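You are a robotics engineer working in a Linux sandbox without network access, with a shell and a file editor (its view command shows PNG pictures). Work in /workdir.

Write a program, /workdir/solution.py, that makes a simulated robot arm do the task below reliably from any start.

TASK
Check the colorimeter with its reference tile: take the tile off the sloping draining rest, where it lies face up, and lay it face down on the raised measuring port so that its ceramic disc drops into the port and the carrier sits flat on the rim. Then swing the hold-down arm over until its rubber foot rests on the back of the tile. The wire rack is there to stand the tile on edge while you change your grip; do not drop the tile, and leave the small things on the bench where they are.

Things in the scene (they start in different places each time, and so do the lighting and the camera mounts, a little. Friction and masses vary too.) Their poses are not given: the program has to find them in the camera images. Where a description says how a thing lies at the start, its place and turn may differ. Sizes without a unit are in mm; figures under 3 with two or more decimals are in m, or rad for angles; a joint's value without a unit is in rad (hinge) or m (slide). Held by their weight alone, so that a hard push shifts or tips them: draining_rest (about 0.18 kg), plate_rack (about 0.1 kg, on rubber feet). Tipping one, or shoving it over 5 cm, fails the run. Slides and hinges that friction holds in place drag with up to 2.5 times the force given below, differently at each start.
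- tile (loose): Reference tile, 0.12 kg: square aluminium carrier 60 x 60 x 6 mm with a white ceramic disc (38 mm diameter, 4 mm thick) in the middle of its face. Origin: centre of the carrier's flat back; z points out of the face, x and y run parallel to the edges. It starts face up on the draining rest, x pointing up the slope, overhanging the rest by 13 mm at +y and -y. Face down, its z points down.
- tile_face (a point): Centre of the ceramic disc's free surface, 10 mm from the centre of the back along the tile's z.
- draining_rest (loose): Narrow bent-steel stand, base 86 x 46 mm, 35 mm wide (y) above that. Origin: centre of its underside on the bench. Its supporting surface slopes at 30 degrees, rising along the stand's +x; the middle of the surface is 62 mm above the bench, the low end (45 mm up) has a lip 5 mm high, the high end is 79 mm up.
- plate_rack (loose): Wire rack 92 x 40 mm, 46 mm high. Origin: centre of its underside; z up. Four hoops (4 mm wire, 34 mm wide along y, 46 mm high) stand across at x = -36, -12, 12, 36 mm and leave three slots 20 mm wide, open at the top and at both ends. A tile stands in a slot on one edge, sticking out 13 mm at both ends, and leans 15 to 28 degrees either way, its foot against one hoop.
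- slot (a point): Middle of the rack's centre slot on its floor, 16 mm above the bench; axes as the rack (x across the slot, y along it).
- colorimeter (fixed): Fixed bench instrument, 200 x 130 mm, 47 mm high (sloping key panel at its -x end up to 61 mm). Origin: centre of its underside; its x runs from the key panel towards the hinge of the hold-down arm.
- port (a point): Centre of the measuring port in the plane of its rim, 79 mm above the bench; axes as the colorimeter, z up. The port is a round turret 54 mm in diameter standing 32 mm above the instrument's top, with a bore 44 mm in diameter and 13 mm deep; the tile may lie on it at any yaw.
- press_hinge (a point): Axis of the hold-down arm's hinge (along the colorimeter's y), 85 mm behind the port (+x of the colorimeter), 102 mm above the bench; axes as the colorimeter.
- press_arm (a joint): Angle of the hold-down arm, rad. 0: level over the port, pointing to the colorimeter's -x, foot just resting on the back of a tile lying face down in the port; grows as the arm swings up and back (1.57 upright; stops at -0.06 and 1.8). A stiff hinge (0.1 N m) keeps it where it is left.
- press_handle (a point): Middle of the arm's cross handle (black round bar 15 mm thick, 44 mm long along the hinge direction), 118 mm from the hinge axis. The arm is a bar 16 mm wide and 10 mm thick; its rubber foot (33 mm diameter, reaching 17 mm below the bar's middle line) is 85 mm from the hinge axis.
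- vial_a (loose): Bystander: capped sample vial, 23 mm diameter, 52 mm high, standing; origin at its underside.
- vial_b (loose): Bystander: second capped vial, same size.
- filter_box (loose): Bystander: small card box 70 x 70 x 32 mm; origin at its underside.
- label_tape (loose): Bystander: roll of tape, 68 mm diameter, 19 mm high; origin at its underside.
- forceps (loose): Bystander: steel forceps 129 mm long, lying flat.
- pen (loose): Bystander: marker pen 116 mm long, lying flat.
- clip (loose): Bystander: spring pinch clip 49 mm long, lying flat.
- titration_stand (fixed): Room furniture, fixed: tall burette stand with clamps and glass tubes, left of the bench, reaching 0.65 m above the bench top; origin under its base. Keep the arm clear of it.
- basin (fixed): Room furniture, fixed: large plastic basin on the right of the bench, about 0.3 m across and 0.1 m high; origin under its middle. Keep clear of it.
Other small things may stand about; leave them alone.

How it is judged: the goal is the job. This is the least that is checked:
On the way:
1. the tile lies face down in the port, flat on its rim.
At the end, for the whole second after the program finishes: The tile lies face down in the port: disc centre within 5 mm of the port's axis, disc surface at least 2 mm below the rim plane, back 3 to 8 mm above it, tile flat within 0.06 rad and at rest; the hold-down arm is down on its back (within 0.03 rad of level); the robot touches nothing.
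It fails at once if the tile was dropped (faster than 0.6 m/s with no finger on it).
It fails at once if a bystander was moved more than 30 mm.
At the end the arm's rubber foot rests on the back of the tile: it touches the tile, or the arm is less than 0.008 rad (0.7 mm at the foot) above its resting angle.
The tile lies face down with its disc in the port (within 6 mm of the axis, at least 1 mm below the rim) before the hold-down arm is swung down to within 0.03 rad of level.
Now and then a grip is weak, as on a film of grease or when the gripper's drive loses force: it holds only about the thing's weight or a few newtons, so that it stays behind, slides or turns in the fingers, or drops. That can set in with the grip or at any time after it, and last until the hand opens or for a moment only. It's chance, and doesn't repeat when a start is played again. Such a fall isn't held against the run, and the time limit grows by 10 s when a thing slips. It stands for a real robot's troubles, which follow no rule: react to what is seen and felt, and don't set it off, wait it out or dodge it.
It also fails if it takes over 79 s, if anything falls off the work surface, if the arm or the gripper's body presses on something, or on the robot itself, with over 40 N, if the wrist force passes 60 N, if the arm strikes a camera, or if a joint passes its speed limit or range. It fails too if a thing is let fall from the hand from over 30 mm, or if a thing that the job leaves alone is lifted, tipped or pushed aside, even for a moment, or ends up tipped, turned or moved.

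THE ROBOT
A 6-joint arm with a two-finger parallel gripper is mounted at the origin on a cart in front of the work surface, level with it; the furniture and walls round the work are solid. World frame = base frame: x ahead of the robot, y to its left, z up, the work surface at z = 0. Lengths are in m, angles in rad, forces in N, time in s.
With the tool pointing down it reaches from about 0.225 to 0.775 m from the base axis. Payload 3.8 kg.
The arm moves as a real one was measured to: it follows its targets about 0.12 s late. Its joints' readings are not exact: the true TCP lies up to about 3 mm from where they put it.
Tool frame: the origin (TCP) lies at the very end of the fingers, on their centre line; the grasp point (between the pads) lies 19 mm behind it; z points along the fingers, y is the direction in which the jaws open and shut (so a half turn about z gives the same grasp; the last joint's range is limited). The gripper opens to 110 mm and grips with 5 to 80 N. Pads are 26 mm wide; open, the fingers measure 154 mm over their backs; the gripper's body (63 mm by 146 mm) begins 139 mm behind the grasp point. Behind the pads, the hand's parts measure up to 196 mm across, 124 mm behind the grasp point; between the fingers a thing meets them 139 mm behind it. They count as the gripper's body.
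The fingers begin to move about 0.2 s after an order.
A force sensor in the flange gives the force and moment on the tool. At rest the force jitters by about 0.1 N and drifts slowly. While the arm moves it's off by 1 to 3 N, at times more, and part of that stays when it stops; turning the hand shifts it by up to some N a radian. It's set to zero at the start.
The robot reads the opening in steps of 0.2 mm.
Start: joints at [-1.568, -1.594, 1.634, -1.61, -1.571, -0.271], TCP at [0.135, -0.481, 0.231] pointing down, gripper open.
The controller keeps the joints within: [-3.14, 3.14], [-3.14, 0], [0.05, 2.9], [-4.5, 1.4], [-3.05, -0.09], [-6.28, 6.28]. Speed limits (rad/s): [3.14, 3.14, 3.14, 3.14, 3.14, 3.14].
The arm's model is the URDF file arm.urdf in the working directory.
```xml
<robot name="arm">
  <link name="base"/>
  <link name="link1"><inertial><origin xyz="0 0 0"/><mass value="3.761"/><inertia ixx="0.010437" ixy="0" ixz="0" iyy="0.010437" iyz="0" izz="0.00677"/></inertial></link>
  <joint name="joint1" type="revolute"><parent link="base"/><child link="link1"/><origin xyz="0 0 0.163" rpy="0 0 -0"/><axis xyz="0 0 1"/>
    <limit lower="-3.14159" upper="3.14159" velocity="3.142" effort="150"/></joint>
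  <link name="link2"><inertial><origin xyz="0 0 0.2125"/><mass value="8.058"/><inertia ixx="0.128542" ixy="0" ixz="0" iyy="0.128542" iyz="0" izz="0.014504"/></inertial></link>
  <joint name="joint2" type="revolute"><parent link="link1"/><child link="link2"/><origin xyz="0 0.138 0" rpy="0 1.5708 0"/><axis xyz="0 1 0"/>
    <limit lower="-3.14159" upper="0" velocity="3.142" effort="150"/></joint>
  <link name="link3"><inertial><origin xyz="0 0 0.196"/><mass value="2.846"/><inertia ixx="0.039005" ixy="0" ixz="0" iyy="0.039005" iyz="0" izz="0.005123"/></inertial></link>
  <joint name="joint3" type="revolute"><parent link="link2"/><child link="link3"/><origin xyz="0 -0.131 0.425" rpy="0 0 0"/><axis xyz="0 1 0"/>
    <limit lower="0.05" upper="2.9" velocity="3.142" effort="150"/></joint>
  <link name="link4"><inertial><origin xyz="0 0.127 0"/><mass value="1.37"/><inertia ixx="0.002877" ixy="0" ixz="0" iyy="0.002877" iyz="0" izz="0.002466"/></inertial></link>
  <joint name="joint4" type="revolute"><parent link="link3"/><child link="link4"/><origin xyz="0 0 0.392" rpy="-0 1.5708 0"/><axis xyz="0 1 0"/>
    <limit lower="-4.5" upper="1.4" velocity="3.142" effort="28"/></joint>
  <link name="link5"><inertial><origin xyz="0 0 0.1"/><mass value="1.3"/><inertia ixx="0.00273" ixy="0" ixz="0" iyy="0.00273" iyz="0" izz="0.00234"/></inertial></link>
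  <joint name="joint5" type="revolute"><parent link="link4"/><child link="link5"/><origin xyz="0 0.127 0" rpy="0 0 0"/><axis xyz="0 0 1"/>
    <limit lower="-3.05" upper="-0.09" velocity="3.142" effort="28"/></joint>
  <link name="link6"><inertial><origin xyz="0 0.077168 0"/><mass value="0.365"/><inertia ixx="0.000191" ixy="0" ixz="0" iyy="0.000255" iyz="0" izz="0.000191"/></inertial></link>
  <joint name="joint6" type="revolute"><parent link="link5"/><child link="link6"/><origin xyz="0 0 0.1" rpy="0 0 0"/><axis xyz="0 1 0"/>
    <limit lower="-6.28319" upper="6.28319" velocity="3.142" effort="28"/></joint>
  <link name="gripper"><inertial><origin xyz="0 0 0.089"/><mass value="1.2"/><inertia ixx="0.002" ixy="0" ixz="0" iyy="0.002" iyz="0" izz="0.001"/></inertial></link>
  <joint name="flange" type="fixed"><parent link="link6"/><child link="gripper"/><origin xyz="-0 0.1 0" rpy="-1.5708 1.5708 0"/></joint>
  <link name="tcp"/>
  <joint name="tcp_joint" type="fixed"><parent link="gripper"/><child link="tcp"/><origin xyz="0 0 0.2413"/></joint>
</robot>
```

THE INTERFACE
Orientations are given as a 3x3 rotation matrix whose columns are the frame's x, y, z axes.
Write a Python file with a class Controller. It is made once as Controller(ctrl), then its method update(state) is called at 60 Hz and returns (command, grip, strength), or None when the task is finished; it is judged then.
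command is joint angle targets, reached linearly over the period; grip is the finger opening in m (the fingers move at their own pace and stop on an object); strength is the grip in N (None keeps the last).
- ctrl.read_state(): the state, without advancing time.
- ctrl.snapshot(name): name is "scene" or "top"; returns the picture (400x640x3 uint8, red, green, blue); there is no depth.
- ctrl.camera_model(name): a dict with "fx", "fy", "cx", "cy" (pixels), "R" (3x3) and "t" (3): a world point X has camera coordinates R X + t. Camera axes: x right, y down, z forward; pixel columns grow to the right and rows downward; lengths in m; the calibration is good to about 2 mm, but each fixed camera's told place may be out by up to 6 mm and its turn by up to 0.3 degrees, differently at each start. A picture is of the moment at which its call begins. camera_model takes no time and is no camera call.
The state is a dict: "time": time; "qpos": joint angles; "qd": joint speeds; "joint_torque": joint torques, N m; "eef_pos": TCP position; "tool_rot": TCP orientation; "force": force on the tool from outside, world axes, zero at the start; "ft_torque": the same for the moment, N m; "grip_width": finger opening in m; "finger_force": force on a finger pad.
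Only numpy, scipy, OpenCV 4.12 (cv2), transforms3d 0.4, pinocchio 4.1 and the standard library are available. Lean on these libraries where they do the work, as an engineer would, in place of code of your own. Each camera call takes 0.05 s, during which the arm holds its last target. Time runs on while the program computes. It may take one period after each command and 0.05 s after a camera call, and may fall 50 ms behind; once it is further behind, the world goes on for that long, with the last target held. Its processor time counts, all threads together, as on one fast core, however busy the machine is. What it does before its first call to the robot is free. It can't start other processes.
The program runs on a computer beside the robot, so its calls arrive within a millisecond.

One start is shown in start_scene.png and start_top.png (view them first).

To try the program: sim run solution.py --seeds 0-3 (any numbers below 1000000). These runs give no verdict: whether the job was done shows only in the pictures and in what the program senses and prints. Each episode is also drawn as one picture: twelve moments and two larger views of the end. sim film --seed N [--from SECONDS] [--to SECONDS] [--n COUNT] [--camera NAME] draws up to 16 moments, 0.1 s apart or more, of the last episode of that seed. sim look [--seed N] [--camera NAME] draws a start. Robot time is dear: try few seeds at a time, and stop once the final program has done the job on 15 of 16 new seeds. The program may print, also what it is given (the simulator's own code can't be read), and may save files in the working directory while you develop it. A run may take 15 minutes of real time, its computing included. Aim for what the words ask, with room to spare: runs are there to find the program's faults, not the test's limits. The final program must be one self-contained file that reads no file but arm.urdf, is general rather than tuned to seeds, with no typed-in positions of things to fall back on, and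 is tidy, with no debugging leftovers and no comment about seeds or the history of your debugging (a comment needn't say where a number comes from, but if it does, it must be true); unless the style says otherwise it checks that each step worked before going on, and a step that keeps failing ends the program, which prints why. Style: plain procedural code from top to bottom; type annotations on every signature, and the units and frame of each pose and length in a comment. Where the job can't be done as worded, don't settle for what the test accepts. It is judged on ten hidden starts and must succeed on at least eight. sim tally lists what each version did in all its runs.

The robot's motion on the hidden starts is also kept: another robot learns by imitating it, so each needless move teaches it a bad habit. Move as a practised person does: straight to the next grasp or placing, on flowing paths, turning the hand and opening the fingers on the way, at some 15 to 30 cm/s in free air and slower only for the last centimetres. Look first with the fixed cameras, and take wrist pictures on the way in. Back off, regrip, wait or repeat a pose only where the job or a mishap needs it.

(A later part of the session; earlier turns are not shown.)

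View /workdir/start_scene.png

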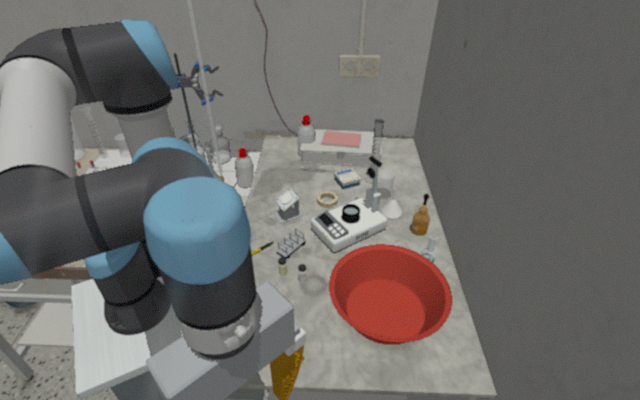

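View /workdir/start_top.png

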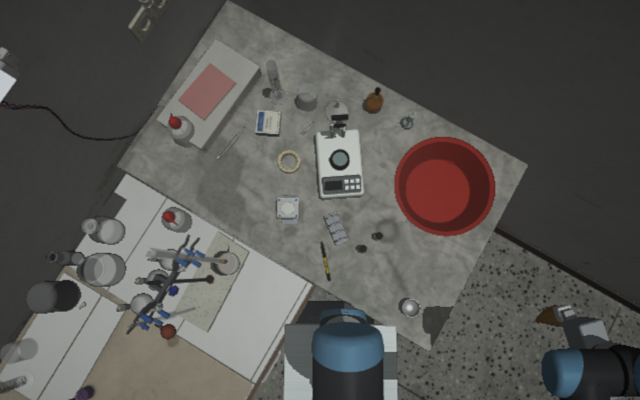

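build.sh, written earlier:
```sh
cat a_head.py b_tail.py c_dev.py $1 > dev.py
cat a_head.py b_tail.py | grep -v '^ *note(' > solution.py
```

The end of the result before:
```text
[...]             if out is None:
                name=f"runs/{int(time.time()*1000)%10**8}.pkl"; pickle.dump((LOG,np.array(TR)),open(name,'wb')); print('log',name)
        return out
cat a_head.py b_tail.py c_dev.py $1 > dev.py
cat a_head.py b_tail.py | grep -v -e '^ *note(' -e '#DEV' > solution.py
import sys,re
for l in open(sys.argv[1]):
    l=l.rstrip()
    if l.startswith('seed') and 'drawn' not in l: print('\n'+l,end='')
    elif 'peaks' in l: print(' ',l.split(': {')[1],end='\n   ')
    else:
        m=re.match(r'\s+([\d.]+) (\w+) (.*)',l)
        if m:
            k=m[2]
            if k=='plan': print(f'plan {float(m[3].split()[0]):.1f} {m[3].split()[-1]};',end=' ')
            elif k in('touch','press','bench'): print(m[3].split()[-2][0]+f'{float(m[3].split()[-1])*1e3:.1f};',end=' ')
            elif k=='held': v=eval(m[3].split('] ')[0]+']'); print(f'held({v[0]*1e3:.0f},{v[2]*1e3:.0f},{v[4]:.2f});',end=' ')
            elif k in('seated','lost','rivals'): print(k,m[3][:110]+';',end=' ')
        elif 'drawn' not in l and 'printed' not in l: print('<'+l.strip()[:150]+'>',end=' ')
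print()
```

```bash
cd /workdir && sed -n 330,575p a_head.py
```

```bash
cd /workdir && cat t4.py t6.py t7.py t8.py t9.py lv.py lv2.py sabA.py sabB.py; ls runs sab bad | head -80; nproc; sim tally | tail -20
```

```text
    pixels = project(camera, np.vstack([corners for corners, _ in parts])) - (left, top)
    pixels = np.round(((pixels + 0.5) * SUPERSAMPLING - 0.5) * 16).astype(np.int32)
    start = 0
    for corners, label in parts:
        cv2.fillConvexPoly(canvas, cv2.convexHull(pixels[start:start + len(corners)]), label, cv2.LINE_8, 4)
        start += len(corners)
    shares = cv2.merge([cv2.resize(cv2.compare(canvas, label, cv2.CMP_EQ), (width, height),
                                   interpolation=cv2.INTER_AREA) for label in labels])
    return cv2.GaussianBlur(shares.astype(np.float32) / 255, (5, 5), camera["blur"])


def labels_of(parts: Parts) -> list[int]:
    return sorted({0} | {label for _, label in parts})


def smooth(values: Array) -> Array:
    return cv2.GaussianBlur(values.reshape(*values.shape[:2], -1), (11, 11), 2.0).reshape(values.shape)


def colours_for(shares: Array, image: Array, weight: Array) -> Array:
    """Each label's colour at each pixel: its best single colour plus a smooth local correction."""
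    design, pixels = shares.reshape(weight.size, -1), image.reshape(weight.size, -1)
    weighted, mean = design * weight.reshape(-1, 1), pixels.mean(0)
    ridge = 0.02 * np.eye(design.shape[1], dtype=np.float32)
    colours = mean + np.linalg.solve(weighted.T @ design + ridge, weighted.T @ (pixels - mean))
    pure = (shares * shares * shares) ** 2 * weight[..., None]
    left_over = pure[..., None] * (image - shares @ colours)[:, :, None]
    return colours + smooth(left_over) / (smooth(pure) + 0.03)[..., None]


def paint(shares: Array, colours: Array) -> Array:
    return (shares[:, :, None] @ colours)[:, :, 0]


def misfit(view: View, parts: Parts, window: Window) -> float:
    """Negative log likelihood, with heavy tails, of the window's pixels given the parts."""
    image, clear = pixels_of(view, window), cut(view.clear, window)
    shares = draw(view.camera, parts, window, labels_of(parts)) if parts else np.ones_like(clear)[..., None]
    squared = (image - paint(shares, colours_for(shares, image, clear))) ** 2
    tint = squared[..., 1:].sum(2) + 3 * view.camera["noise"] ** 2
    return float((clear * np.log((squared[..., 0] + 36) * tint)).sum())


def rank(views: Sequence[View], shape: Shape, guesses: Sequence[Array], focus: Array) -> Work:
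    """The misfit of each guess at the shape's parameters, all judged round the same focus points."""
    windows, misfits = [window_round(view, focus, 3) for view in views], []
    for guess in guesses:
        misfits.append(sum(misfit(view, shape(guess, eye_of(view.camera)), window)
                           for view, window in zip(views, windows)))
        yield
    return np.array(misfits)


def fit(views: Sequence[View], shape: Shape, start: Any, step: Any, spread: Any, rounds: int = 8,
        focus: Array | None = None, without: Shape | None = None) -> Work:
    """Adjust the shape's parameters until its drawing matches the views (Gauss-Newton).

    step is a change of each parameter worth about half a pixel, spread its prior deviation.
    Only the surroundings of the focus points (by default the whole shape) are compared, and the
    evidence is counted against the shape `without` (by default nothing). Returns a Fit.
    """
    start, step = np.array(start, float), np.array(step, float)
    x, prior = start.copy(), np.diag(1 / np.square(spread))
    eyes = [eye_of(view.camera) for view in views]
    if focus is None:
        focus = np.vstack([corners for corners, _ in shape(x, eyes[0])])
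    windows = [window_round(view, focus) for view in views]
    trust = [np.float32(1)] * len(views)
    for _ in range(rounds):
        normal, gradient = prior.copy(), prior @ (start - x)
        for i, (view, eye, window) in enumerate(zip(views, eyes, windows)):
            image, parts = pixels_of(view, window), shape(x, eye)
            labels = labels_of(parts)
            shares = draw(view.camera, parts, window, labels)
            near = cut(view.clear, window) * cv2.dilate(np.uint8(shares[..., 0] < 0.5), np.ones((7, 7)))
            colours = colours_for(shares, image, near * trust[i])
            error = image - paint(shares, colours)
            variance = np.tensordot(near, error ** 2, 2) / (near.sum() + 1) + 1
            trust[i] = 1 / (1 + (error ** 2 / variance).mean(2) / 5)
            slopes = []
            for change, size in zip(np.diag(step), step):
                yield
                ahead, behind = (draw(view.camera, shape(x + s * change, eye), window, labels) for s in (1, -1))
                slopes.append(paint(ahead - behind, colours).ravel() / (2 * size))
            weight = ((near * trust[i])[..., None] / (6 * variance)).ravel()
            normal += (np.array(slopes) * weight) @ np.transpose(slopes)
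            gradient += (np.array(slopes) * weight) @ error.ravel()
            yield
        change = 1.3 * np.linalg.solve(normal, gradient)
        x += change / max(1.0, np.abs(change / step).max() / 3)
        if np.all(np.abs(change) < 0.12 * step):
            break
    return Fit(x, sum(misfit(view, without(x, eye) if without else [], window) - misfit(view, shape(x, eye), window)
                      for view, eye, window in zip(views, eyes, windows)))


def finish(work: Work) -> Any:
    """Do a computation at once."""
    try:
        while True:
            next(work)
    except StopIteration as done:
        return done.value


def best_fit(views: Sequence[View], shape: Shape, starts: Iterable[Array], step: Any, spread: Any) -> Fit:
    """Try each start briefly and refine the most promising one."""
    trials = [finish(fit(views, shape, start, step, spread, rounds=2)) for start in starts]
    return finish(fit(views, shape, max(trials, key=evidence_of).x, step, spread))


# ------------------------------------------------------------------------ searching the bench

CELL = 0.002  # the search grid covers the half plane in front of the robot
GRID_X, GRID_Y = np.arange(0.2, 0.8, CELL), np.arange(-0.6, 0.6, CELL)
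GRID = np.stack(np.meshgrid(GRID_X, GRID_Y), -1)
IN_REACH = np.abs(np.linalg.norm(GRID, axis=2) - 0.5) < 0.275
PLANAR_STEP, PLANAR_SPREAD = (0.001, 0.001, 0.03), (0.01, 0.01, 0.2)  # for (x, y, yaw)


def on_grid(view: View, values: Array, z: float) -> Array:
    """A picture's values at the grid's points at height z."""
    plane = np.array([[CELL, 0, GRID_X[0]], [0, CELL, GRID_Y[0]], [0, 0, z], [0, 0, 1]])
    return cv2.warpPerspective(values, camera_matrix(view.camera) @ plane, GRID.shape[1::-1],
                               flags=cv2.INTER_LINEAR | cv2.WARP_INVERSE_MAP)


def stencil(cells: int, yaw: float) -> tuple[Array, Array]:
    """Coordinates (m), in a frame turned by yaw, of a square patch of the grid."""
    y, x = np.mgrid[-cells:cells + 1, -cells:cells + 1] * CELL
    return np.cos(yaw) * x + np.sin(yaw) * y, np.cos(yaw) * y - np.sin(yaw) * x


def correlate(values: Array, pattern: Array) -> Array:
    return np.pad(cv2.matchTemplate(values, np.float32(pattern), cv2.TM_CCOEFF_NORMED), len(pattern) // 2)


def peaks(score: Callable[[float], Array], yaws: Iterable[float], allowed: Array, count: int) -> list[Array]:
    """The best distinct places (x, y, yaw) of a score over the grid."""
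    best, best_yaw = np.full(allowed.shape, -1, np.float32), np.zeros(allowed.shape, np.float32)
    for yaw in yaws:
        scores = score(yaw)
        best_yaw[scores > best] = yaw
        best = np.maximum(best, scores)
    best[~allowed] = -1
    found = []
    for _ in range(count):
        column, row = cv2.minMaxLoc(best)[3]
        found.append(np.array([GRID_X[column], GRID_Y[row], best_yaw[row, column]]))
        cv2.circle(best, (column, row), 6, -1, -1)
    return found


def log_grey(view: View) -> Array:
    return np.log(view.image.mean(2) + 10)


def find_port(top: View, scene: View) -> tuple[Array, Array]:
    """The port's (x, y) as each camera has it: a black ring on a light housing."""
    radius = np.hypot(*stencil(18, 0.0))
    ring = cv2.GaussianBlur(np.select([radius < 0.021, radius < 0.028], [0.7, 0.0], 1.0), (0, 0), 1)
    grey = on_grid(top, log_grey(top), PORT_HEIGHT - 0.004)
    starts = [place[:2] for place in peaks(lambda _: correlate(grey, ring), [0.0], IN_REACH, 4)]
    above = best_fit([top], port_shape, starts, PLANAR_STEP[:2], PLANAR_SPREAD[:2])
    starts = [above.x + offset for offset in itertools.product((-0.006, 0.006), repeat=2)]
    aside = best_fit([scene], port_shape, starts, PLANAR_STEP[:2], PLANAR_SPREAD[:2])
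    note("port", above, aside)
    if min(above.evidence, aside.evidence) < 200:
        raise Failure("the colorimeter's port is not to be seen")
    return above.x, aside.x


def find_press_arm(views: Sequence[View], port: Array) -> tuple[float, float]:
    """The colorimeter's yaw and the hold-down arm's angle, from its black handle and foot."""
    def shape(x: Array, eye: Array) -> Parts:
        return placed(press_frame(np.r_[port, x[0]], x[1]), PRESS_ARM)

    marks = [(-HANDLE_RADIUS, y, 0) for y in (-0.016, 0, 0.016)] + [(-0.085, y, -0.013) for y in (-0.009, 0.009)]
    guesses = list(itertools.product(np.arange(-np.pi, np.pi, 0.04), np.arange(0.8, 1.81, 0.05)))
    points = np.array([apply(press_frame(np.r_[port, yaw], angle), marks) for yaw, angle in guesses])
    brightness = np.zeros(len(guesses))
    for view in views:
        pixels = np.float32(project(view.camera, points))
        brightness += cv2.remap(log_grey(view), pixels, None, cv2.INTER_LINEAR).mean(1)
    found = finish(fit(views, shape, guesses[brightness.argmin()], (0.012, 0.012), (0.1, 0.1)))
    note("press", found)
    if found.evidence < 100:
        raise Failure("the hold-down arm is not to be seen")
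    return nearest_turn(found.x[0], 0.0), found.x[1]


def dark_dots(view: View) -> Array:
    """How much darker each pixel is than its neighbours in every direction."""
    across, slant = np.zeros((5, 5), np.uint8), np.eye(5, dtype=np.uint8)
    across[2] = 1
    lines = (across, across.T.copy(), slant, slant[::-1].copy())
    return np.min([cv2.morphologyEx(log_grey(view), cv2.MORPH_BLACKHAT, line) for line in lines], 0)


def screw_score(top: View, dots: Array, screws: Callable[[float], Array]) -> Callable[[float], Array]:
    """For a yaw, how well four dots on plain ground match screws(yaw) round each grid point."""
    dots = np.sqrt(np.clip((cv2.dilate(dots, np.ones((3, 3))) + dots) / 2, 0, 0.12))
    edges = cv2.morphologyEx(log_grey(top), cv2.MORPH_GRADIENT, np.ones((3, 3)))
    heights = screws(0.0)[:, 2]
    maps = [on_grid(top, dots, z) for z in heights]
    rough = on_grid(top, cv2.GaussianBlur(np.sqrt(edges), (0, 0), 2), heights.mean())

    def score(yaw: float) -> Array:
        cells = np.round(screws(yaw)[:, :2] / CELL).astype(int)
        each = [np.roll(values, (-row, -column), (0, 1)) for values, (column, row) in zip(maps, cells)]
        return sum(each) / 8 + np.minimum.reduce(each) / 2 - 0.7 * rough
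    return score


def find_rest(views: Sequence[View], allowed: Array) -> Array:
    """The (x, y, yaw) of the draining rest with the tile on it; views[0] is from the top."""
    score = screw_score(views[0], dark_dots(views[0]),
                        lambda yaw: apply(frame(*tile_on_rest(np.array([0, 0, yaw]))), TILE_SCREWS))
    places = peaks(score, np.radians(np.arange(-90, 90, 5)), allowed, 4)
    quarters = [np.array([0, 0, turn]) for turn in np.arange(4) * np.pi / 2]
    trials = [finish(fit(views, rest_shape, place + turn, PLANAR_STEP, PLANAR_SPREAD, 0))
              for place in places for turn in quarters]
    place = finish(fit(views[:1], rest_shape, max(trials, key=evidence_of).x, PLANAR_STEP, PLANAR_SPREAD, 3)).x
    # The screws look much the same at each quarter turn; the stand beneath tells which it is.
    turns = [finish(fit(views, rest_shape, place + turn, PLANAR_STEP, PLANAR_SPREAD, 4)).x for turn in quarters]
    misfits = finish(rank(views, rest_shape, turns, cylinder(0.05, (0, 0.085), *place[:2])))
    judged = [Fit(x, misfits.max() - m) for x, m in zip(turns, misfits)]  #DEV
    found = finish(fit(views[:1], rest_shape, turns[misfits.argmin()], PLANAR_STEP, PLANAR_SPREAD))
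    note("rest", found, judged)
    if found.evidence < 100:
        raise Failure("the tile is not to be seen on the draining rest")
    return np.r_[found.x[:2], nearest_turn(found.x[2], 0.0)]


def find_rack(views: Sequence[View], allowed: Array) -> Array:
    """The rack's (x, y, yaw): four dark stripes on a plate that differs from the bench."""
    top = views[0]
    stripes = np.sqrt(np.clip(cv2.morphologyEx(log_grey(top), cv2.MORPH_BLACKHAT, np.ones((5, 5))), 0, 0.3))
    colour = on_grid(top, np.log(top.image + 10), SLOT_FLOOR)
    colour -= np.median(colour[allowed], axis=0)
    grey = colour.mean(2)
    unlike = np.minimum(5 * np.linalg.norm(colour - grey[..., None], axis=2) + np.maximum(grey, 0), 0.4)
    stripes = on_grid(top, stripes, 0.03)

    def score(yaw: float) -> Array:
        x, y = np.abs(stencil(28, yaw))
```

```text
from dev import *
import dev,sys
from ds import TILE,RACK as RK,PORT
L=[]
dev.note=lambda *a:L.append(a)
TY=[27,12,21,22,-12,15,2,24,38,42,-7,-25,13,-17,21,-20]; RY=[47,12,-28,-9,-19,18,-12,26,-11,15,48,-7,-6,-19,12,20]; PY=[-.07,0,.07,.2,0,.14,.12,.04,0,.12,.17,.13,0,0,.03,.15]
rng=np.random.default_rng(int(sys.argv[1])); N=int(sys.argv[2])
def layouts():
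    if N==0:
        for k in range(16): yield np.r_[PORT[k][:2],PY[k]],np.r_[TILE[k][:2],np.radians(TY[k])],np.r_[RK[k][:2],np.radians(RY[k])]
    n=0
    while n<N:
        p=rng.uniform((.46,-.07,-.1),(.61,.07,.22)); t=rng.uniform((.44,.16,-.5),(.65,.37,.8)); r=rng.uniform((.40,.06,-.52),(.61,.22,.87))
        if np.hypot(*t[:2])>.70 or np.linalg.norm(t[:2]-r[:2])<.082 or r[1]-p[1]<.11 or t[1]-p[1]<.15 or t[0]*.5+t[1]*0>1 or t[1]>.36+(t[0]-.49)*.3 or (t[1]>.25 and t[0]<.47): continue
        n+=1; yield p,t,r
for k,(p,t,rk) in enumerate(layouts()):
    r=Run(None,{},np.array([-1.568,-1.594,1.634,-1.61,-1.571,-.271]),np.zeros((20,5))); r.port,r.rest,r.rack=p,t,rk; r.stand=np.array([.318,.33]); r.press_angle=1.6; r.basin=np.array([.51,-.28,.14]); r.aims[:]=(.135,-.481,.25,-1.297,0); L.clear()
    def go(h,travel=True):
        P=path_to(r,h,.27,clear_bulge(r,h) if travel else np.zeros(3))
        for a in P[::5]+[h]: r.q=solve_joints(a,r.q)
        r.aims[:]=h
    err=''; B=obstacles(r); cr=[]
    try:
        t0=time.time(); tile=tile_on_rest(t); p1=plan_pick(r,tile); t1=time.time()
        r.opening=WIDE; go(raised(p1.grasp,.09)); go(raised(p1.grasp,.045),0); r.held=tile_in_hand(p1.grasp,tile); r.opening=SHUT; rel=hand_for(p1.goal,r.held)
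        go(hand_for(raised(tile_in_slot(rk,p1.goal[3],.04,.0055),.068),r.held)); go(rel,0); r.held=None
        tile=tile_in_slot(rk,p1.goal[3],REST_LEAN,REST_HEEL); t2=time.time(); p2=plan_pick(r,tile); t3=time.time(); go(p2.grasp,0); r.held=tile_in_hand(p2.grasp,tile); go(raised(p2.grasp,.065),0)
        fin=hand_for(p2.goal,r.held); cr=[round(crowding(B,h,NARROW)*1e3) for h in(p1.grasp,rel,p2.grasp,fin)]
        go(raised(fin,.052)); go(fin,0); r.held=None; go(raised(fin,.07),0); r.opening=0; b=pushing(r,1.6); go(np.r_[apply(frame(*b[:4]),(-.045,0,.045)),b[3:]]); go(pushing(r,1.6),0)
        if not p2.to_port: err='RACK AGAIN'
    except Failure as e: err=str(e)+str(len(L))
    if N==0 or err or max(cr)>6: print(k,'' if N==0 else np.r_[p,t,rk].round(2).tolist(),round(p1.cost,1),round(p2.cost,1),np.degrees([p1.grasp[4],p1.goal[3],p2.grasp[4],p2.goal[3]]).round(),cr,[None if a[1] is None else (a[1].tolist(),round(float(a[2]),3)) for a in L if a[1] is None or a[1].any() or a[2]>0],round(t1-t0,2),round(t3-t2,2),err)
    elif abs(p1.goal[3])>1.5: print(k,'flip')
import sys,glob
from lv import *
import dev
L={}
def nt(k,*a): L[k]=a
dev.note=nt
rng=np.random.default_rng(int(sys.argv[1])); part=int(sys.argv[2])
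for f in sorted(glob.glob('runs/*.pkl'))[part::4]:
    LOG,TR=pickle.load(open(f,'rb'))
    for t,k,d in LOG[2:-1]:
        V=views(d)
        if d['held'] is None: continue
        if 0:
            t0=time.time(); ok=finish(is_seated([without_fingers(v,d['offset']) for v in V],d['port'],d['tile'])); print(f[5:13],'seated',ok,(L['seated'][0]*1e3).round(1),round(L['seated'][1]),round(time.time()-t0,2)); continue
        L.clear(); t0=time.time(); held,off=finish(find_held_tile(V,d['held'],d['offset'],False)); dt=time.time()-t0
        print(f[5:13],round(t,1),((held-d['held'])*1e3).round(1)[[0,2,4]],((off-d['offset'])*1e3).round(1),round(L['nudges'][0].evidence),round(L['nudges'][1]),'SEARCH' if 'rivals' in L else '',round(dt,2),end=' | ')
        for j in range(3):
            a=rng.uniform(-.8,.8); m=rng.uniform(.007,.02); p=np.array([m*np.sin(a),0,m*np.cos(a),0,rng.uniform(-.6,.6)*(j==2)])
            L.clear(); t0=time.time(); h2,o2=finish(find_held_tile(V,held+p,d['offset'],False)); e=(h2-held)*1e3
            print('S' if 'rivals' in L else '-',e[[0,2,4]].round().astype(int),(round(L['nudges'][0].evidence),round(L['nudges'][1])),end=' ')
        finish(find_held_tile(V,held,d['offset'],True)); print(' false gain',round(L['rivals'][0].min()),(L['rivals'][1]*1e3).round())
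import sys,glob
from lv import *
import dev
for f in sys.argv[1:]:
    LOG,TR=pickle.load(open(f,'rb')); first=views(LOG[0][2])
    for t,k,d in LOG[2:-1]:
        if d['held'] is not None or d['v'][0][3]<.07 : continue
        V=[without_fingers(v,d['offset']) for v in views(d)]
        r=Run(None,{},None,None); r.port,r.rack,r.rest,r.tile=d['port'],d['rack'],d['rest'],d['tile']; r.cameras={'top':V[0].camera}
        print(f,round(t,1),len(V)); t0=time.time()
        F=find_supported_tile(V,supported_poses(r),scenery(r))+find_fallen_tile(V,[a._replace(camera=b.camera) for a,b in zip(first,V)],IN_REACH&(np.linalg.norm(GRID-r.tile[:2],axis=2)<.3),scenery(r)); print('  =>',dev._f(sorted(F,key=evidence_of)[::-1][:3]),round(time.time()-t0,1))
import sys,glob,pickle
from multiprocessing import Pool
import dev
from dev import *
from ds import grid,crop
N={}
def nt(k,*a): N[k]=a
dev.note=nt
class C:
    def __init__(s,v): s.v=dict(zip(('top','scene'),v))
    def camera_model(s,n): return s.v[n][0]
    def snapshot(s,n): return s.v[n][1]
    def read_state(s): return dict(qpos=s.v['top'][2],grip_width=.11)
def one(f):
    v=pickle.load(open(f,'rb')); r=Run(C(v),{},None,None); N.clear(); t=time.time(); err=''
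    try: survey(r)
    except Failure as e: err=str(e)
    t=time.time()-t; ims=[]
    N.setdefault('rack',(Fit(np.array([.5,0,0]),0),)); N.setdefault('rest',(N['rack'][0],[N['rack'][0]])); N.setdefault('press',N['rack']); rack=N['rack'][0].x; rest=N['rest'][0].x
    for P,sh,z in((rest,rest_shape,.05),(rack,rack_shape,.02)):
        for V,raw in zip(first_views(r),v):
            c=project(V.camera,np.r_[P[:2],z]); im=cv2.normalize(crop(raw[1],c,26,3),None,0,255,cv2.NORM_MINMAX); o=np.array([int(c[0])-25,int(c[1])-25])
            pts=apply(frame(*P[:2],0,P[2]),[(a,b,.003 if z>.03 else .016) for a,b in((-.045,-.022),(.045,-.022),(.045,.022),(-.045,.022))])
            for p in project(V.camera,pts): cv2.circle(im,tuple(np.int32((p-o+.5)*3).tolist()),1,(0,255,0),-1)
            ims.append(im)
    cv2.putText(ims[0],f[7:-4][-5:],(2,12),0,.45,(255,255,0))
    J=sorted(N['rest'][1],key=evidence_of)[::-1]; oth=[j.evidence for j in J if abs(nearest_turn(j.x[2]-J[0].x[2],0))>.5 or np.linalg.norm(j.x[:2]-J[0].x[:2])>.01]
    return f"{f[7:-4][-5:]} port {[int(a.evidence) for a in N['port']]} press {N['press'][0].evidence:.0f} {r.press_angle:.2f} rest {np.degrees(nearest_turn(rest[2],0)):.0f} {J[0].evidence:.0f}/{max(oth+[0]):.0f} rack {rack[:2].round(3)} {np.degrees(rack[2]):.0f} {N['rack'][0].evidence:.0f} {dev._f(N['rack'][2:])} stand {None if r.stand is None else r.stand.round(3)} {t:.1f} {err}",ims
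if __name__=='__main__':
    F=sorted(glob.glob('starts/*')); R=Pool(4).map(one,F)
    for s,_ in R: print(s)
    ims=[i for _,a in R for i in a]; grid(ims[:132],12); grid(ims[132:],12,'v2.png')
from t8 import *
def one(f):
    v=pickle.load(open(f,'rb')); r=Run(C(v),{},None,None); N.clear(); survey(r); V=first_views(r)
    t=time.time(); F=finish(refit_rack(V,r.rack)); t=time.time()-t; R=frame(yaw=r.rack[2])[:2,:2]
    vis=cut(V[1].clear,window_round(V[1],apply(frame(*r.rack[:2],0,r.rack[2]),RACK_PLATE))).mean()
    a=[finish(fit([w],rack_shape,r.rack,PLANAR_STEP,PLANAR_SPREAD)).x for w in V]
    b=[finish(fit([w],shadowed_rack_shape,F.x,(*PLANAR_STEP,.04,.04),(*PLANAR_SPREAD,.1,.1))).x for w in V]
    d=lambda p,q:np.r_[(p[:2]-q[:2])@R*1e3,np.degrees(p[2]-q[2])].round(1)
    ims=[]
    for w,raw in zip(V,v):
        P=shadowed_rack_shape(F.x,eye_of(w.camera)); c=project(w.camera,np.r_[F.x[:2],.015]); win=(int(c[0])-26,int(c[1])-26,52,52); sh=draw(w.camera,P,win,labels_of(P)); I=cut(w.image,win)
        for im in(I,paint(sh,colours_for(sh,I,cut(w.clear,win)))): ims.append(cv2.resize(np.uint8(np.clip((im-I.min())/np.ptp(I)*255,0,255)),None,fx=3,fy=3,interpolation=2))
    cv2.putText(ims[0],f[7:-4][-5:],(2,12),0,.45,(255,255,0))
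    return f"{f[7:-4][-5:]} {N['rack'][0].evidence:.0f}->{F.evidence:.0f} moved {d(F.x,r.rack)} fall {F.x[3:].round(2)} vis {vis:.1f} plain {d(*a)} shadow {d(*b)} {t:.1f} {None if r.stand is None else r.stand.round(3)}",ims,vis,d(*a),d(*b),N['rack'][0].evidence,(r.port,r.rest,F.x[:3],r.stand,r.basin,r.press_angle)
if __name__=='__main__':
    F=sorted(glob.glob('starts/*')); R=Pool(4).map(one,F)
    for s in R: print(s[0])
    for i in(3,4): print(np.sqrt(np.mean([s[i]**2 for s in R if s[2]>.8],0)))
    grid([i for s in sorted(R,key=lambda s:s[5])[:24] for i in s[1]],12); pickle.dump([s[6] for s in R],open('layouts.pkl','wb'))
import sys,pickle
from dev import *
from ds import grid,crop
def plot(TR,f='tr.png',t0=0,t1=99):
    TR=TR[(TR[:,0]>=t0)&(TR[:,0]<=t1)]; t=TR[:,0]; W=1800; im=np.full((1000,W,3),255,np.uint8); X=(t-t[0])/(t[-1]-t[0])*(W-1)
    sp=np.r_[0,np.linalg.norm(np.diff(TR[:,1:4],axis=0),axis=1)/np.diff(t)]
    for y0,sc,cols,g in((400,30,[TR[:,4],TR[:,5],TR[:,6]],1),(750,700,[sp,TR[:,3]],.1),(990,2000,[TR[:,7],TR[:,8]/1000,TR[:,10]],.02)):
        for j in range(-5 if g==1 else 0,12 if g==1 else 5): cv2.line(im,(0,int(y0-j*g*sc)),(W,int(y0-j*g*sc)),(225,)*3 if j else (150,)*3)
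        for c,col in zip(cols,[(0,0,255),(0,160,0),(255,0,0)]): cv2.polylines(im,[np.int32(np.c_[X,y0-c*sc])],False,col,1,cv2.LINE_AA)
    for s in range(int(t[0])+1,int(t[-1])+1): x=int((s-t[0])/(t[-1]-t[0])*W); cv2.line(im,(x,0),(x,1000),(225,)*3); cv2.putText(im,str(s),(x,12),0,.5,0)
    cv2.imwrite(f,im)
def views(d): return [View(c|OPTICS['top' if c['fx']>450 else 'scene'],np.float32(i),clear_of_arm(c,q,(400,640)),q,o) for c,i,q,o in d['v']]
if __name__=='__main__':
  ims=[]
  for f in sys.argv[1:]:
    LOG,TR=pickle.load(open(f'runs/{f}.pkl','rb')); plot(TR)
    for t,k,d in LOG[1:]:
        for v in views(d):
            H=frame(*d['offset'])@hand_frame(v.q); c=project(v.camera,H[:3,3] if d['held'] is not None or t<7 else d['tile'][:3]); c=np.clip(c,32,(600,360))
            im=crop(np.uint8(v.image*(.7+.3*v.clear[...,None])),c,30,6); ims.append(im)
  grid(ims,5)
from lv import *
ims=[]
for f in sys.argv[1:]:
    LOG,TR=pickle.load(open(f'runs/{f}.pkl','rb')); plot(TR,f'tr{len(ims)>0:d}.png')
    for t,k,d in LOG[2:]:
        for v in views(d)[-2:]:
            H=hand_frame(v.q); im=crop(np.uint8(v.image*(.7+.3*v.clear[...,None])),project(v.camera,H[:3,3] if d['held'] is not None else d['tile'][:3]),30,5); cv2.putText(im,f'{t:.1f}',(5,20),0,.7,(255,255,0),2); ims.append(im)
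grid(ims,6)

# development test: the tile stays behind at the first and at the third closing
_U=Controller.update; S=dict(n=0,t=None,was=False)
def _upd(self,state):
    out=_U(self,state); r=self.run; h=r.held is not None
    if h and not S['was']:
        S['n']+=1
        if S['n'] in(1,3): S['t']=state['time']
    S['was']=h
    if out is not None and S['t'] is not None and state['time']-S['t']<.75: out=(out[0],.066,out[2])
    return out
Controller.update=_upd
_t=tick
def tick(run,aim):
    if S['t'] is not None and run.held is not None and run.state['time']-S['t']<.8: run.state=dict(run.state,finger_force=25.)
    return (yield from _t(run,aim))

# development test: the tile is put down on the bench, face up and later face down, and declared lost
_sr,_lp=stand_in_rack,lay_on_port; S=set()
def _dump(run,pitch,z):
    yield from outcome(run)
    top=first_views(run)[0]; e=on_grid(top,cv2.morphologyEx(log_grey(top),cv2.MORPH_GRADIENT,np.ones((3,3))),0.)>.2
    D=cv2.distanceTransform(np.uint8(~e),cv2.DIST_L2,3)*CELL; c=np.where((D>.05)&(GRID[...,0]>.44),np.linalg.norm(GRID-run.rack[:2],axis=2),9); xy=GRID.reshape(-1,2)[c.argmin()]
    g=np.array([*xy,z,np.random.default_rng(int(run.port[0]*1e4)).uniform(-.5,.5),pitch])
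    yield from glide(run,raised(run.aims[-1],.07),.15)
    yield from travel(run,hand_for(raised(g,.1),run.held)); h=hand_for(g,run.held)
    yield from lower_until_touch(run,[(raised(h,.02),.1),(h,.03)],4.)
    note('DUMPED',tile_for(hand_now(run),run.held))
    run.held=None; run.opening=NARROW
    yield from hold(run,.6); yield from glide(run,raised(run.aims[-1],.09),.15)
    raise Mishap('test')
def stand_in_rack(run,yaw):
    if 1 not in S: S.add(1); yield from _dump(run,-.35,.02)
    yield from _sr(run,yaw)
def lay_on_port(run,yaw):
    if 2 not in S: S.add(2); yield from _dump(run,-np.pi,.018)
    yield from _lp(run,yaw)
bad:
18776802.pkl

runs:
17102282.pkl
17103324.pkl
17238218.pkl
17245036.pkl
17254262.pkl
17267975.pkl
17296096.pkl
17300201.pkl
17304132.pkl
18605455.pkl
18605562.pkl
18645946.pkl
18650299.pkl
18665330.pkl
18665897.pkl
18706206.pkl
18717647.pkl
18726001.pkl
18766200.pkl
18835421.pkl

sab:
18289293.pkl
18295298.pkl
18513513.pkl
18541158.pkl
4
version 1, probe.py: 2 runs, on seeds 0-1; peak wrist force 0 N, highest fall 0 mm, largest shift of a thing to be left alone 0 mm
version 2, probe.py: 3 runs, on seeds 2-4; peak wrist force 1 N, highest fall 0 mm, largest shift of a thing to be left alone 0 mm
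version 3, probe.py: 11 runs, on seeds 5-15; peak wrist force 1 N, highest fall 0 mm, largest shift of a thing to be left alone 0 mm
version 4, dev.py: 2 runs, on seeds 3,5; peak wrist force 18 N, highest fall 0 mm, largest shift of a thing to be left alone 0 mm
version 5, dev.py: 8 runs, on seeds 0,2,4,6-7,9,11,13; peak wrist force 10 N, highest fall 1 mm, largest shift of a thing to be left alone 1 mm
version 6, dev.py: 2 runs, on seeds 6,11; peak wrist force 8 N, highest fall 1 mm, largest shift of a thing to be left alone 0 mm
version 7, dev.py: 2 runs, on seeds 8,12; peak wrist force 25 N, highest fall 3 mm, largest shift of a thing to be left alone 3 mm
version 8, dev.py: 12 runs, on seeds 20-31; peak wrist force 15 N, highest fall 37 mm, largest shift of a thing to be left alone 340 mm
version 9, probe2.py: 36 runs, on seeds 100-135; peak wrist force 0 N, highest fall 0 mm, largest shift of a thing to be left alone 0 mm
The program as it stands hasn't run.
```

```bash
cd /workdir && sh build.sh && export OMP_NUM_THREADS=1 && for p in 0 1 2 3; do python t6.py 1 $p > o$p.txt 2>&1 & done; wait; cat o?.txt | cut -c1-230; python -c "
from lv import *
LOG,TR=pickle.load(open('runs/18835421.pkl','rb'))
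for v in views(LOG[0][2]): print(eye_of(v.camera), v.camera['fx'])
print([(round(t,1),d['held']) for t,k,d in LOG])"
```

```text
17102282 7.6 [ 0.2 -0.5 -2.1] [-0.4 -0.5  0.5] 348 23  0.41 | S [  1  -1 -47] (34, -181) S [ 0  0 -9] (186, -158) S [ -6   4 255] (145, -155)  false gain 0 [  1.  -0. -22.]
17102282 13.4 [-0.4 -0.2 -7.9] [-0.4  0.2 -0.1] 687 167  0.33 | S [  0  -1 -85] (214, -347) S [  1   1 -23] (222, -431) S [ -1  -1 -94] (600, -26)  false gain 0 [-0. -0. -9.]
17254262 9.9 [-0.2  1.5 17.8] [-1.4 -0.7  0.1] 532 196  0.27 | S [ 0  2 18] (57, -388) S [ 0  2 16] (53, -384) S [ 0  1 20] (171, -213)  false gain -8 [ 0.  1. 16.]
17254262 16.4 [ -2.6   0.8 -22.4] [0.4 1.3 0.4] 534 93  0.35 | S [ -2  -3 -34] (81, -477) S [ -2  -2 -49] (256, -305) S [  0   0 -26] (89, -85)  false gain -66 [ -1.  -1. -50.]
17304132 8.0 [-2.2  1.6  7.6] [-0.   0.5 -0.6] 825 224  0.29 | S [-1  1 55] (-22, -722) S [-1  2 56] (-100, -504) S [-2  0 67] (171, -82)  false gain -2 [-1.  1. 44.]
17304132 14.4 [ 0.2  1.2 -7.8] [-0.5  0.7 -0.4] 536 154  0.35 | S [  1   2 -24] (417, -125) S [  4   6 229] (41, -341) - [  5   6 344] (493, 55)  false gain 0 [ 0.  0. -3.]
18650299 7.4 [-1.3  1.  -2.6] [-0.5  0.2 -0. ] 109 17  0.41 | S [-2  7 -3] (75, -38) S [10 15  0] (0, -104) S [ -2   7 174] (54, -34)  false gain 0 [-1.  0. -4.]
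18650299 13.5 [ -2.3   1.4 -26.8] [ 0.3 -0.5 -1.2] 525 251  0.36 | S [ 0  1 -4] (4, -321) S [  0  -1 -15] (30, -348) S [  0   0 -42] (311, -166)  false gain 0 [ -0.   0. -19.]
18717647 8.4 [-0.5 -0.1  2.3] [ 0.8 -0.2  0. ] 161 -45 SEARCH 3.06 | - [ 8 11  1] (180, 5) S [  4   8 264] (-144, -288) S [  8  16 194] (163, -62)  false gain -47 [ -7. -13. 259.]
18717647 15.9 [0.6 0.7 1.8] [-1.5  1.2 -0.2] 298 117  0.23 | S [  -1   -6 -549] (-65, -278) S [  -2   -8 -550] (215, -10) S [  -1   -6 -509] (-117, -301)  false gain -13 [  -1.   -7. -526.]
17103324 8.1 [ -0.5   0.6 -17. ] [-0.7  0.1  0.2] 308 95  0.51 | S [ -1   1 -41] (95, -109) S [  0  -1 -44] (98, -181) S [  0   0 -35] (144, -142)  false gain -1 [ -1.   1. -45.]
17103324 13.8 [-0.9  0.5 10.6] [-0.5  1.3 -0.5] 273 104  0.3 | S [ 1  2 90] (-110, -357) S [ 0  2 90] (-8, -300) S [  0   1 104] (195, 0)  false gain -79 [-0.  1. 77.]
17267975 7.4 [  0.5  -0.9 -16.8] [-0.5 -0.5  0.3] 390 107  0.28 | S [  1   0 -21] (302, -92) S [  0  -1 -18] (232, -152) S [ 2 -2 10] (130, -183)  false gain -8 [  0.  -1. -30.]
17267975 12.9 [ -1.8   2.1 -14.7] [ 0.5  0.1 -1.6] 604 152  0.31 | S [  0   2 125] (391, -203) S [  0   1 123] (462, -105) S [ 0  1 86] (263, -46)  false gain -123 [ -1.   3. 146.]
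18665330 7.5 [ 0.4 -0.  -0.5] [-0.9  0.4 -0.4] 190 57  0.3 | S [ 0 -1  1] (3, -159) S [ 0 -1 -3] (-9, -152) S [ 1  1 53] (-59, -164)  false gain -16 [ 0.  1. -2.]
18665330 12.8 [-0.8  0.3  9.5] [-0.1  1.2 -0. ] 384 58  0.34 | S [  1   1 127] (245, -148) S [  2   1 246] (58, -311) - [  4   7 355] (366, 40)  false gain -100 [  1.   1. 110.]
18726001 8.3 [ -0.1   0.1 -20.9] [-0.6  0.2 -0.9] 654 210  0.3 | S [  0   0 -11] (188, -326) - [  7  16 -15] (465, 115) S [  0  -1 -18] (275, 4)  false gain 0 [ -0.  -1. -10.]
18726001 15.3 [ 1.  -0.7  4.1] [-0.5  0.9 -0.3] 488 119  0.25 | S [ 0  0 30] (144, -212) S [ 1  1 85] (87, -207) S [ 1  1 69] (355, -90)  false gain -9 [  1.   1. 102.]
17238218 8.0 [  0.5   3.2 -14.8] [-1.8 -0.1 -0.2] 704 231  0.52 | S [ 0  3 25] (254, -266) - [4 8 0] (581, 63) - [ 2  8 56] (640, 110)  false gain -6 [ 0.  2. 15.]
17238218 14.1 [ -0.1  -0.1 -13.8] [-1.4 -0.5 -0.5] 490 146  0.28 | S [  1   1 -98] (178, -239) S [   1    1 -108] (228, -242) - [   1    3 -117] (502, 116)  false gain -38 [  0.   1. -92.]
17296096 7.3 [ -21.2   -4.9 1033. ] [-0.4  0.2  0. ] 50 -13 SEARCH 3.43 | S [-12   3 400] (51, -135) S [-12   2 393] (79, -85) S [-11   2 393] (-8, -166)  false gain -81 [-12.   3. 441.]
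17296096 12.8 [-3.8  0.1 24.4] [ 1.3  0.8 -0.2] 486 171  0.28 | S [ 0  1 66] (439, -22) S [-1 -1 63] (415, -68) S [-1 -1 46] (-70, -351)  false gain -32 [-1. -1. 69.]
18665897 7.5 [ -1.4   0.8 -10.9] [ 0.1  0.  -0.1] 571 107  0.29 | S [-1 -3 -6] (215, -289) S [ -2  -7 -13] (154, -157) S [-3 -6 22] (147, -271)  false gain 0 [-0. -0. -4.]
18665897 13.1 [-0.5  0.3  0.9] [ 0.1  0.1 -0.4] 256 -1 SEARCH 2.91 | S [ 3 12  0] (183, -68) S [  3  -9 542] (24, -234) - [  6   8 359] (222, 23)  false gain 0 [  0.   1. -16.]
18766200 7.3 [-1.1  1.2  3.6] [-0.6  0.3 -0.1] 98 29  0.27 | S [  3  -7 585] (46, -47) S [  2  -9 609] (46, -56) S [  2  -9 589] (63, -58)  false gain -49 [  2. -14. 640.]
18766200 12.8 [-1.2 -1.2  3.5] [ 0.1  1.6 -0.5] 289 44  0.29 | S [  5   3 315] (59, -129) S [-1 -3  8] (-70, -209) S [ -2  -4 -11] (211, -43)  false gain -51 [ -5. -17. 200.]
17245036 9.9 [-0.8  1.7  8.1] [-0.4  0.9  0.5] 860 397  0.58 | S [ 0  1 13] (-257, -833) - [ 6  7 19] (765, 199) - [ 6  8 50] (756, 179)  false gain -14 [-1.  0. 17.]
17245036 16.9 [-3.8 -1.4  1.4] [-1.1  1.5 -0.6] 565 170  0.34 | S [  0   0 -18] (43, -526) S [-1  0 28] (79, -522) S [   0   -1 -111] (310, -237)  false gain 0 [-1. -0. -1.]
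17300201 7.8 [  0.2   1.1 -13.7] [-0.8  0.6  0.2] 388 50  0.29 | S [ -1   1 -58] (351, -44) S [ -1   2 -49] (319, -95) S [  0   1 -55] (133, -127)  false gain -38 [ -1.   1. -57.]
17300201 14.0 [ -2.7   0.7 -36.7] [-0.3 -0.6 -0.8] 572 37  0.33 | S [-1 -2 49] (119, -467) S [  -2   -6 -448] (222, -378) S [ 0  0 74] (282, -202)  false gain -97 [-1. -1. 31.]
18645946 7.0 [ -0.6   0.1 -16.8] [-0.4  0.3  0.1] 344 84  0.28 | S [  0  -2 -34] (39, -246) S [ -1  -5 -47] (23, -220) S [  0  -8 -91] (-96, -318)  false gain -17 [  0.  -1. -28.]
18645946 12.4 [-0.2  0.8 -9.4] [-1.3  0.1 -0.5] 384 60  0.31 | S [  0   1 -75] (290, -78) S [   2    5 -275] (66, -272) S [  0   1 -67] (234, -53)  false gain -18 [  0.   1. -90.]
18706206 7.7 [ 1.2  0.6 -6.8] [-0.5  0.1 -0.3] 219 55  0.27 | S [ 2  2 65] (196, -57) S [  1   0 -25] (80, -72) S [  1   4 -15] (146, -63)  false gain 0 [ 1.  1. -4.]
18706206 13.2 [1.3 0.5 1.4] [-0.1  0.  -0.3] 429 153  0.28 | S [ 0 -1 57] (218, -47) S [ 0  0 42] (-4, -201) S [ 0 -1 36] (314, -35)  false gain -15 [ 1.  1. 51.]
18835421 9.7 [-1.1  1.   6.8] [-0.6  0.2  1. ] 703 156  0.34 | S [-1  0 12] (605, -82) S [-1  0 17] (-163, -686) S [0 0 7] (439, -79)  false gain -3 [-1. -0. 13.]
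18835421 16.3 [-4.1  0.7 -8.2] [ 0.1  1.2 -1.1] 470 6 SEARCH 3.77 | S [ -4  -4 -27] (-252, -579) S [  2   4 -12] (449, -20) S [ -6  -7 -16] (-231, -667)  false gain -30 [ -4.  -5. -33.]
18835421 27.7 [1.7 0.7 6. ] [-0.9  0.3 -0.2] 307 137  0.26 | S [ 1  1 56] (189, -63) S [ 0  1 58] (146, -50) S [ 0  1 94] (29, -132)  false gain 0 [1. 0. 6.]
18835421 37.0 [ 1.3  0.3 -2.9] [ 0.  -0.2 -0.2] 221 97  0.24 | S [ -3 -17 702] (-200, -437) S [  1   0 -56] (-224, -300) S [  1   0 -82] (117, -48)  false gain -14 [  1.   0. -55.]
18835421 46.4 [ 1.   0.2 -1.4] [ 0.   0.1 -0.1] 233 90  0.17 | S [  1   1 -57] (132, -27) S [  1   1 -51] (96, -61) - [   1    3 -153] (200, 15)  false gain -13 [  1.   0. -57.]
18835421 55.5 [ 1.4  0.2 -0.4] [-0.   0.  -0.1] 223 98  0.24 | S [ -3 -17 695] (-15, -247) S [ -10   -3 -318] (-179, -293) S [ -3 -17 700] (56, -103)  false gain -15 [  0.   0. -36.]
[0.26022312 0.06257337 1.42027974] 481.818181695918
[ 0.07904849 -0.73075479  0.80943161] 386.6146603772335
[(0.0, None), (5.3, None), (9.7, array([ 3.93358907e-05,  0.00000000e+00, -1.83786115e-05,  0.00000000e+00,
       -1.01238425e+00])), (16.3, array([-1.65082848e-04,  0.00000000e+00,  4.64329737e-05,  0.00000000e+00,
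       -2.31863256e+00])), (20.4, None), (22.6, None), (27.7, array([-6.49492766e-06,  0.00000000e+00, -9.05145482e-05,  0.00000000e+00,
       -3.02174743e+00])), (29.9, None), (31.9, None), (37.0, array([-3.18942853e-05,  0.00000000e+00, -9.95575580e-05,  0.00000000e+00,
       -3.17802127e+00])), (39.2, None), (41.2, None), (46.4, array([ 3.86766013e-05,  0.00000000e+00, -2.98043849e-05,  0.00000000e+00,
       -3.17204776e+00])), (48.6, None), (50.6, None), (55.5, array([ 4.44188887e-05,  0.00000000e+00, -4.64660054e-05,  0.00000000e+00,
       -3.17572570e+00])), (57.7, None)]
```

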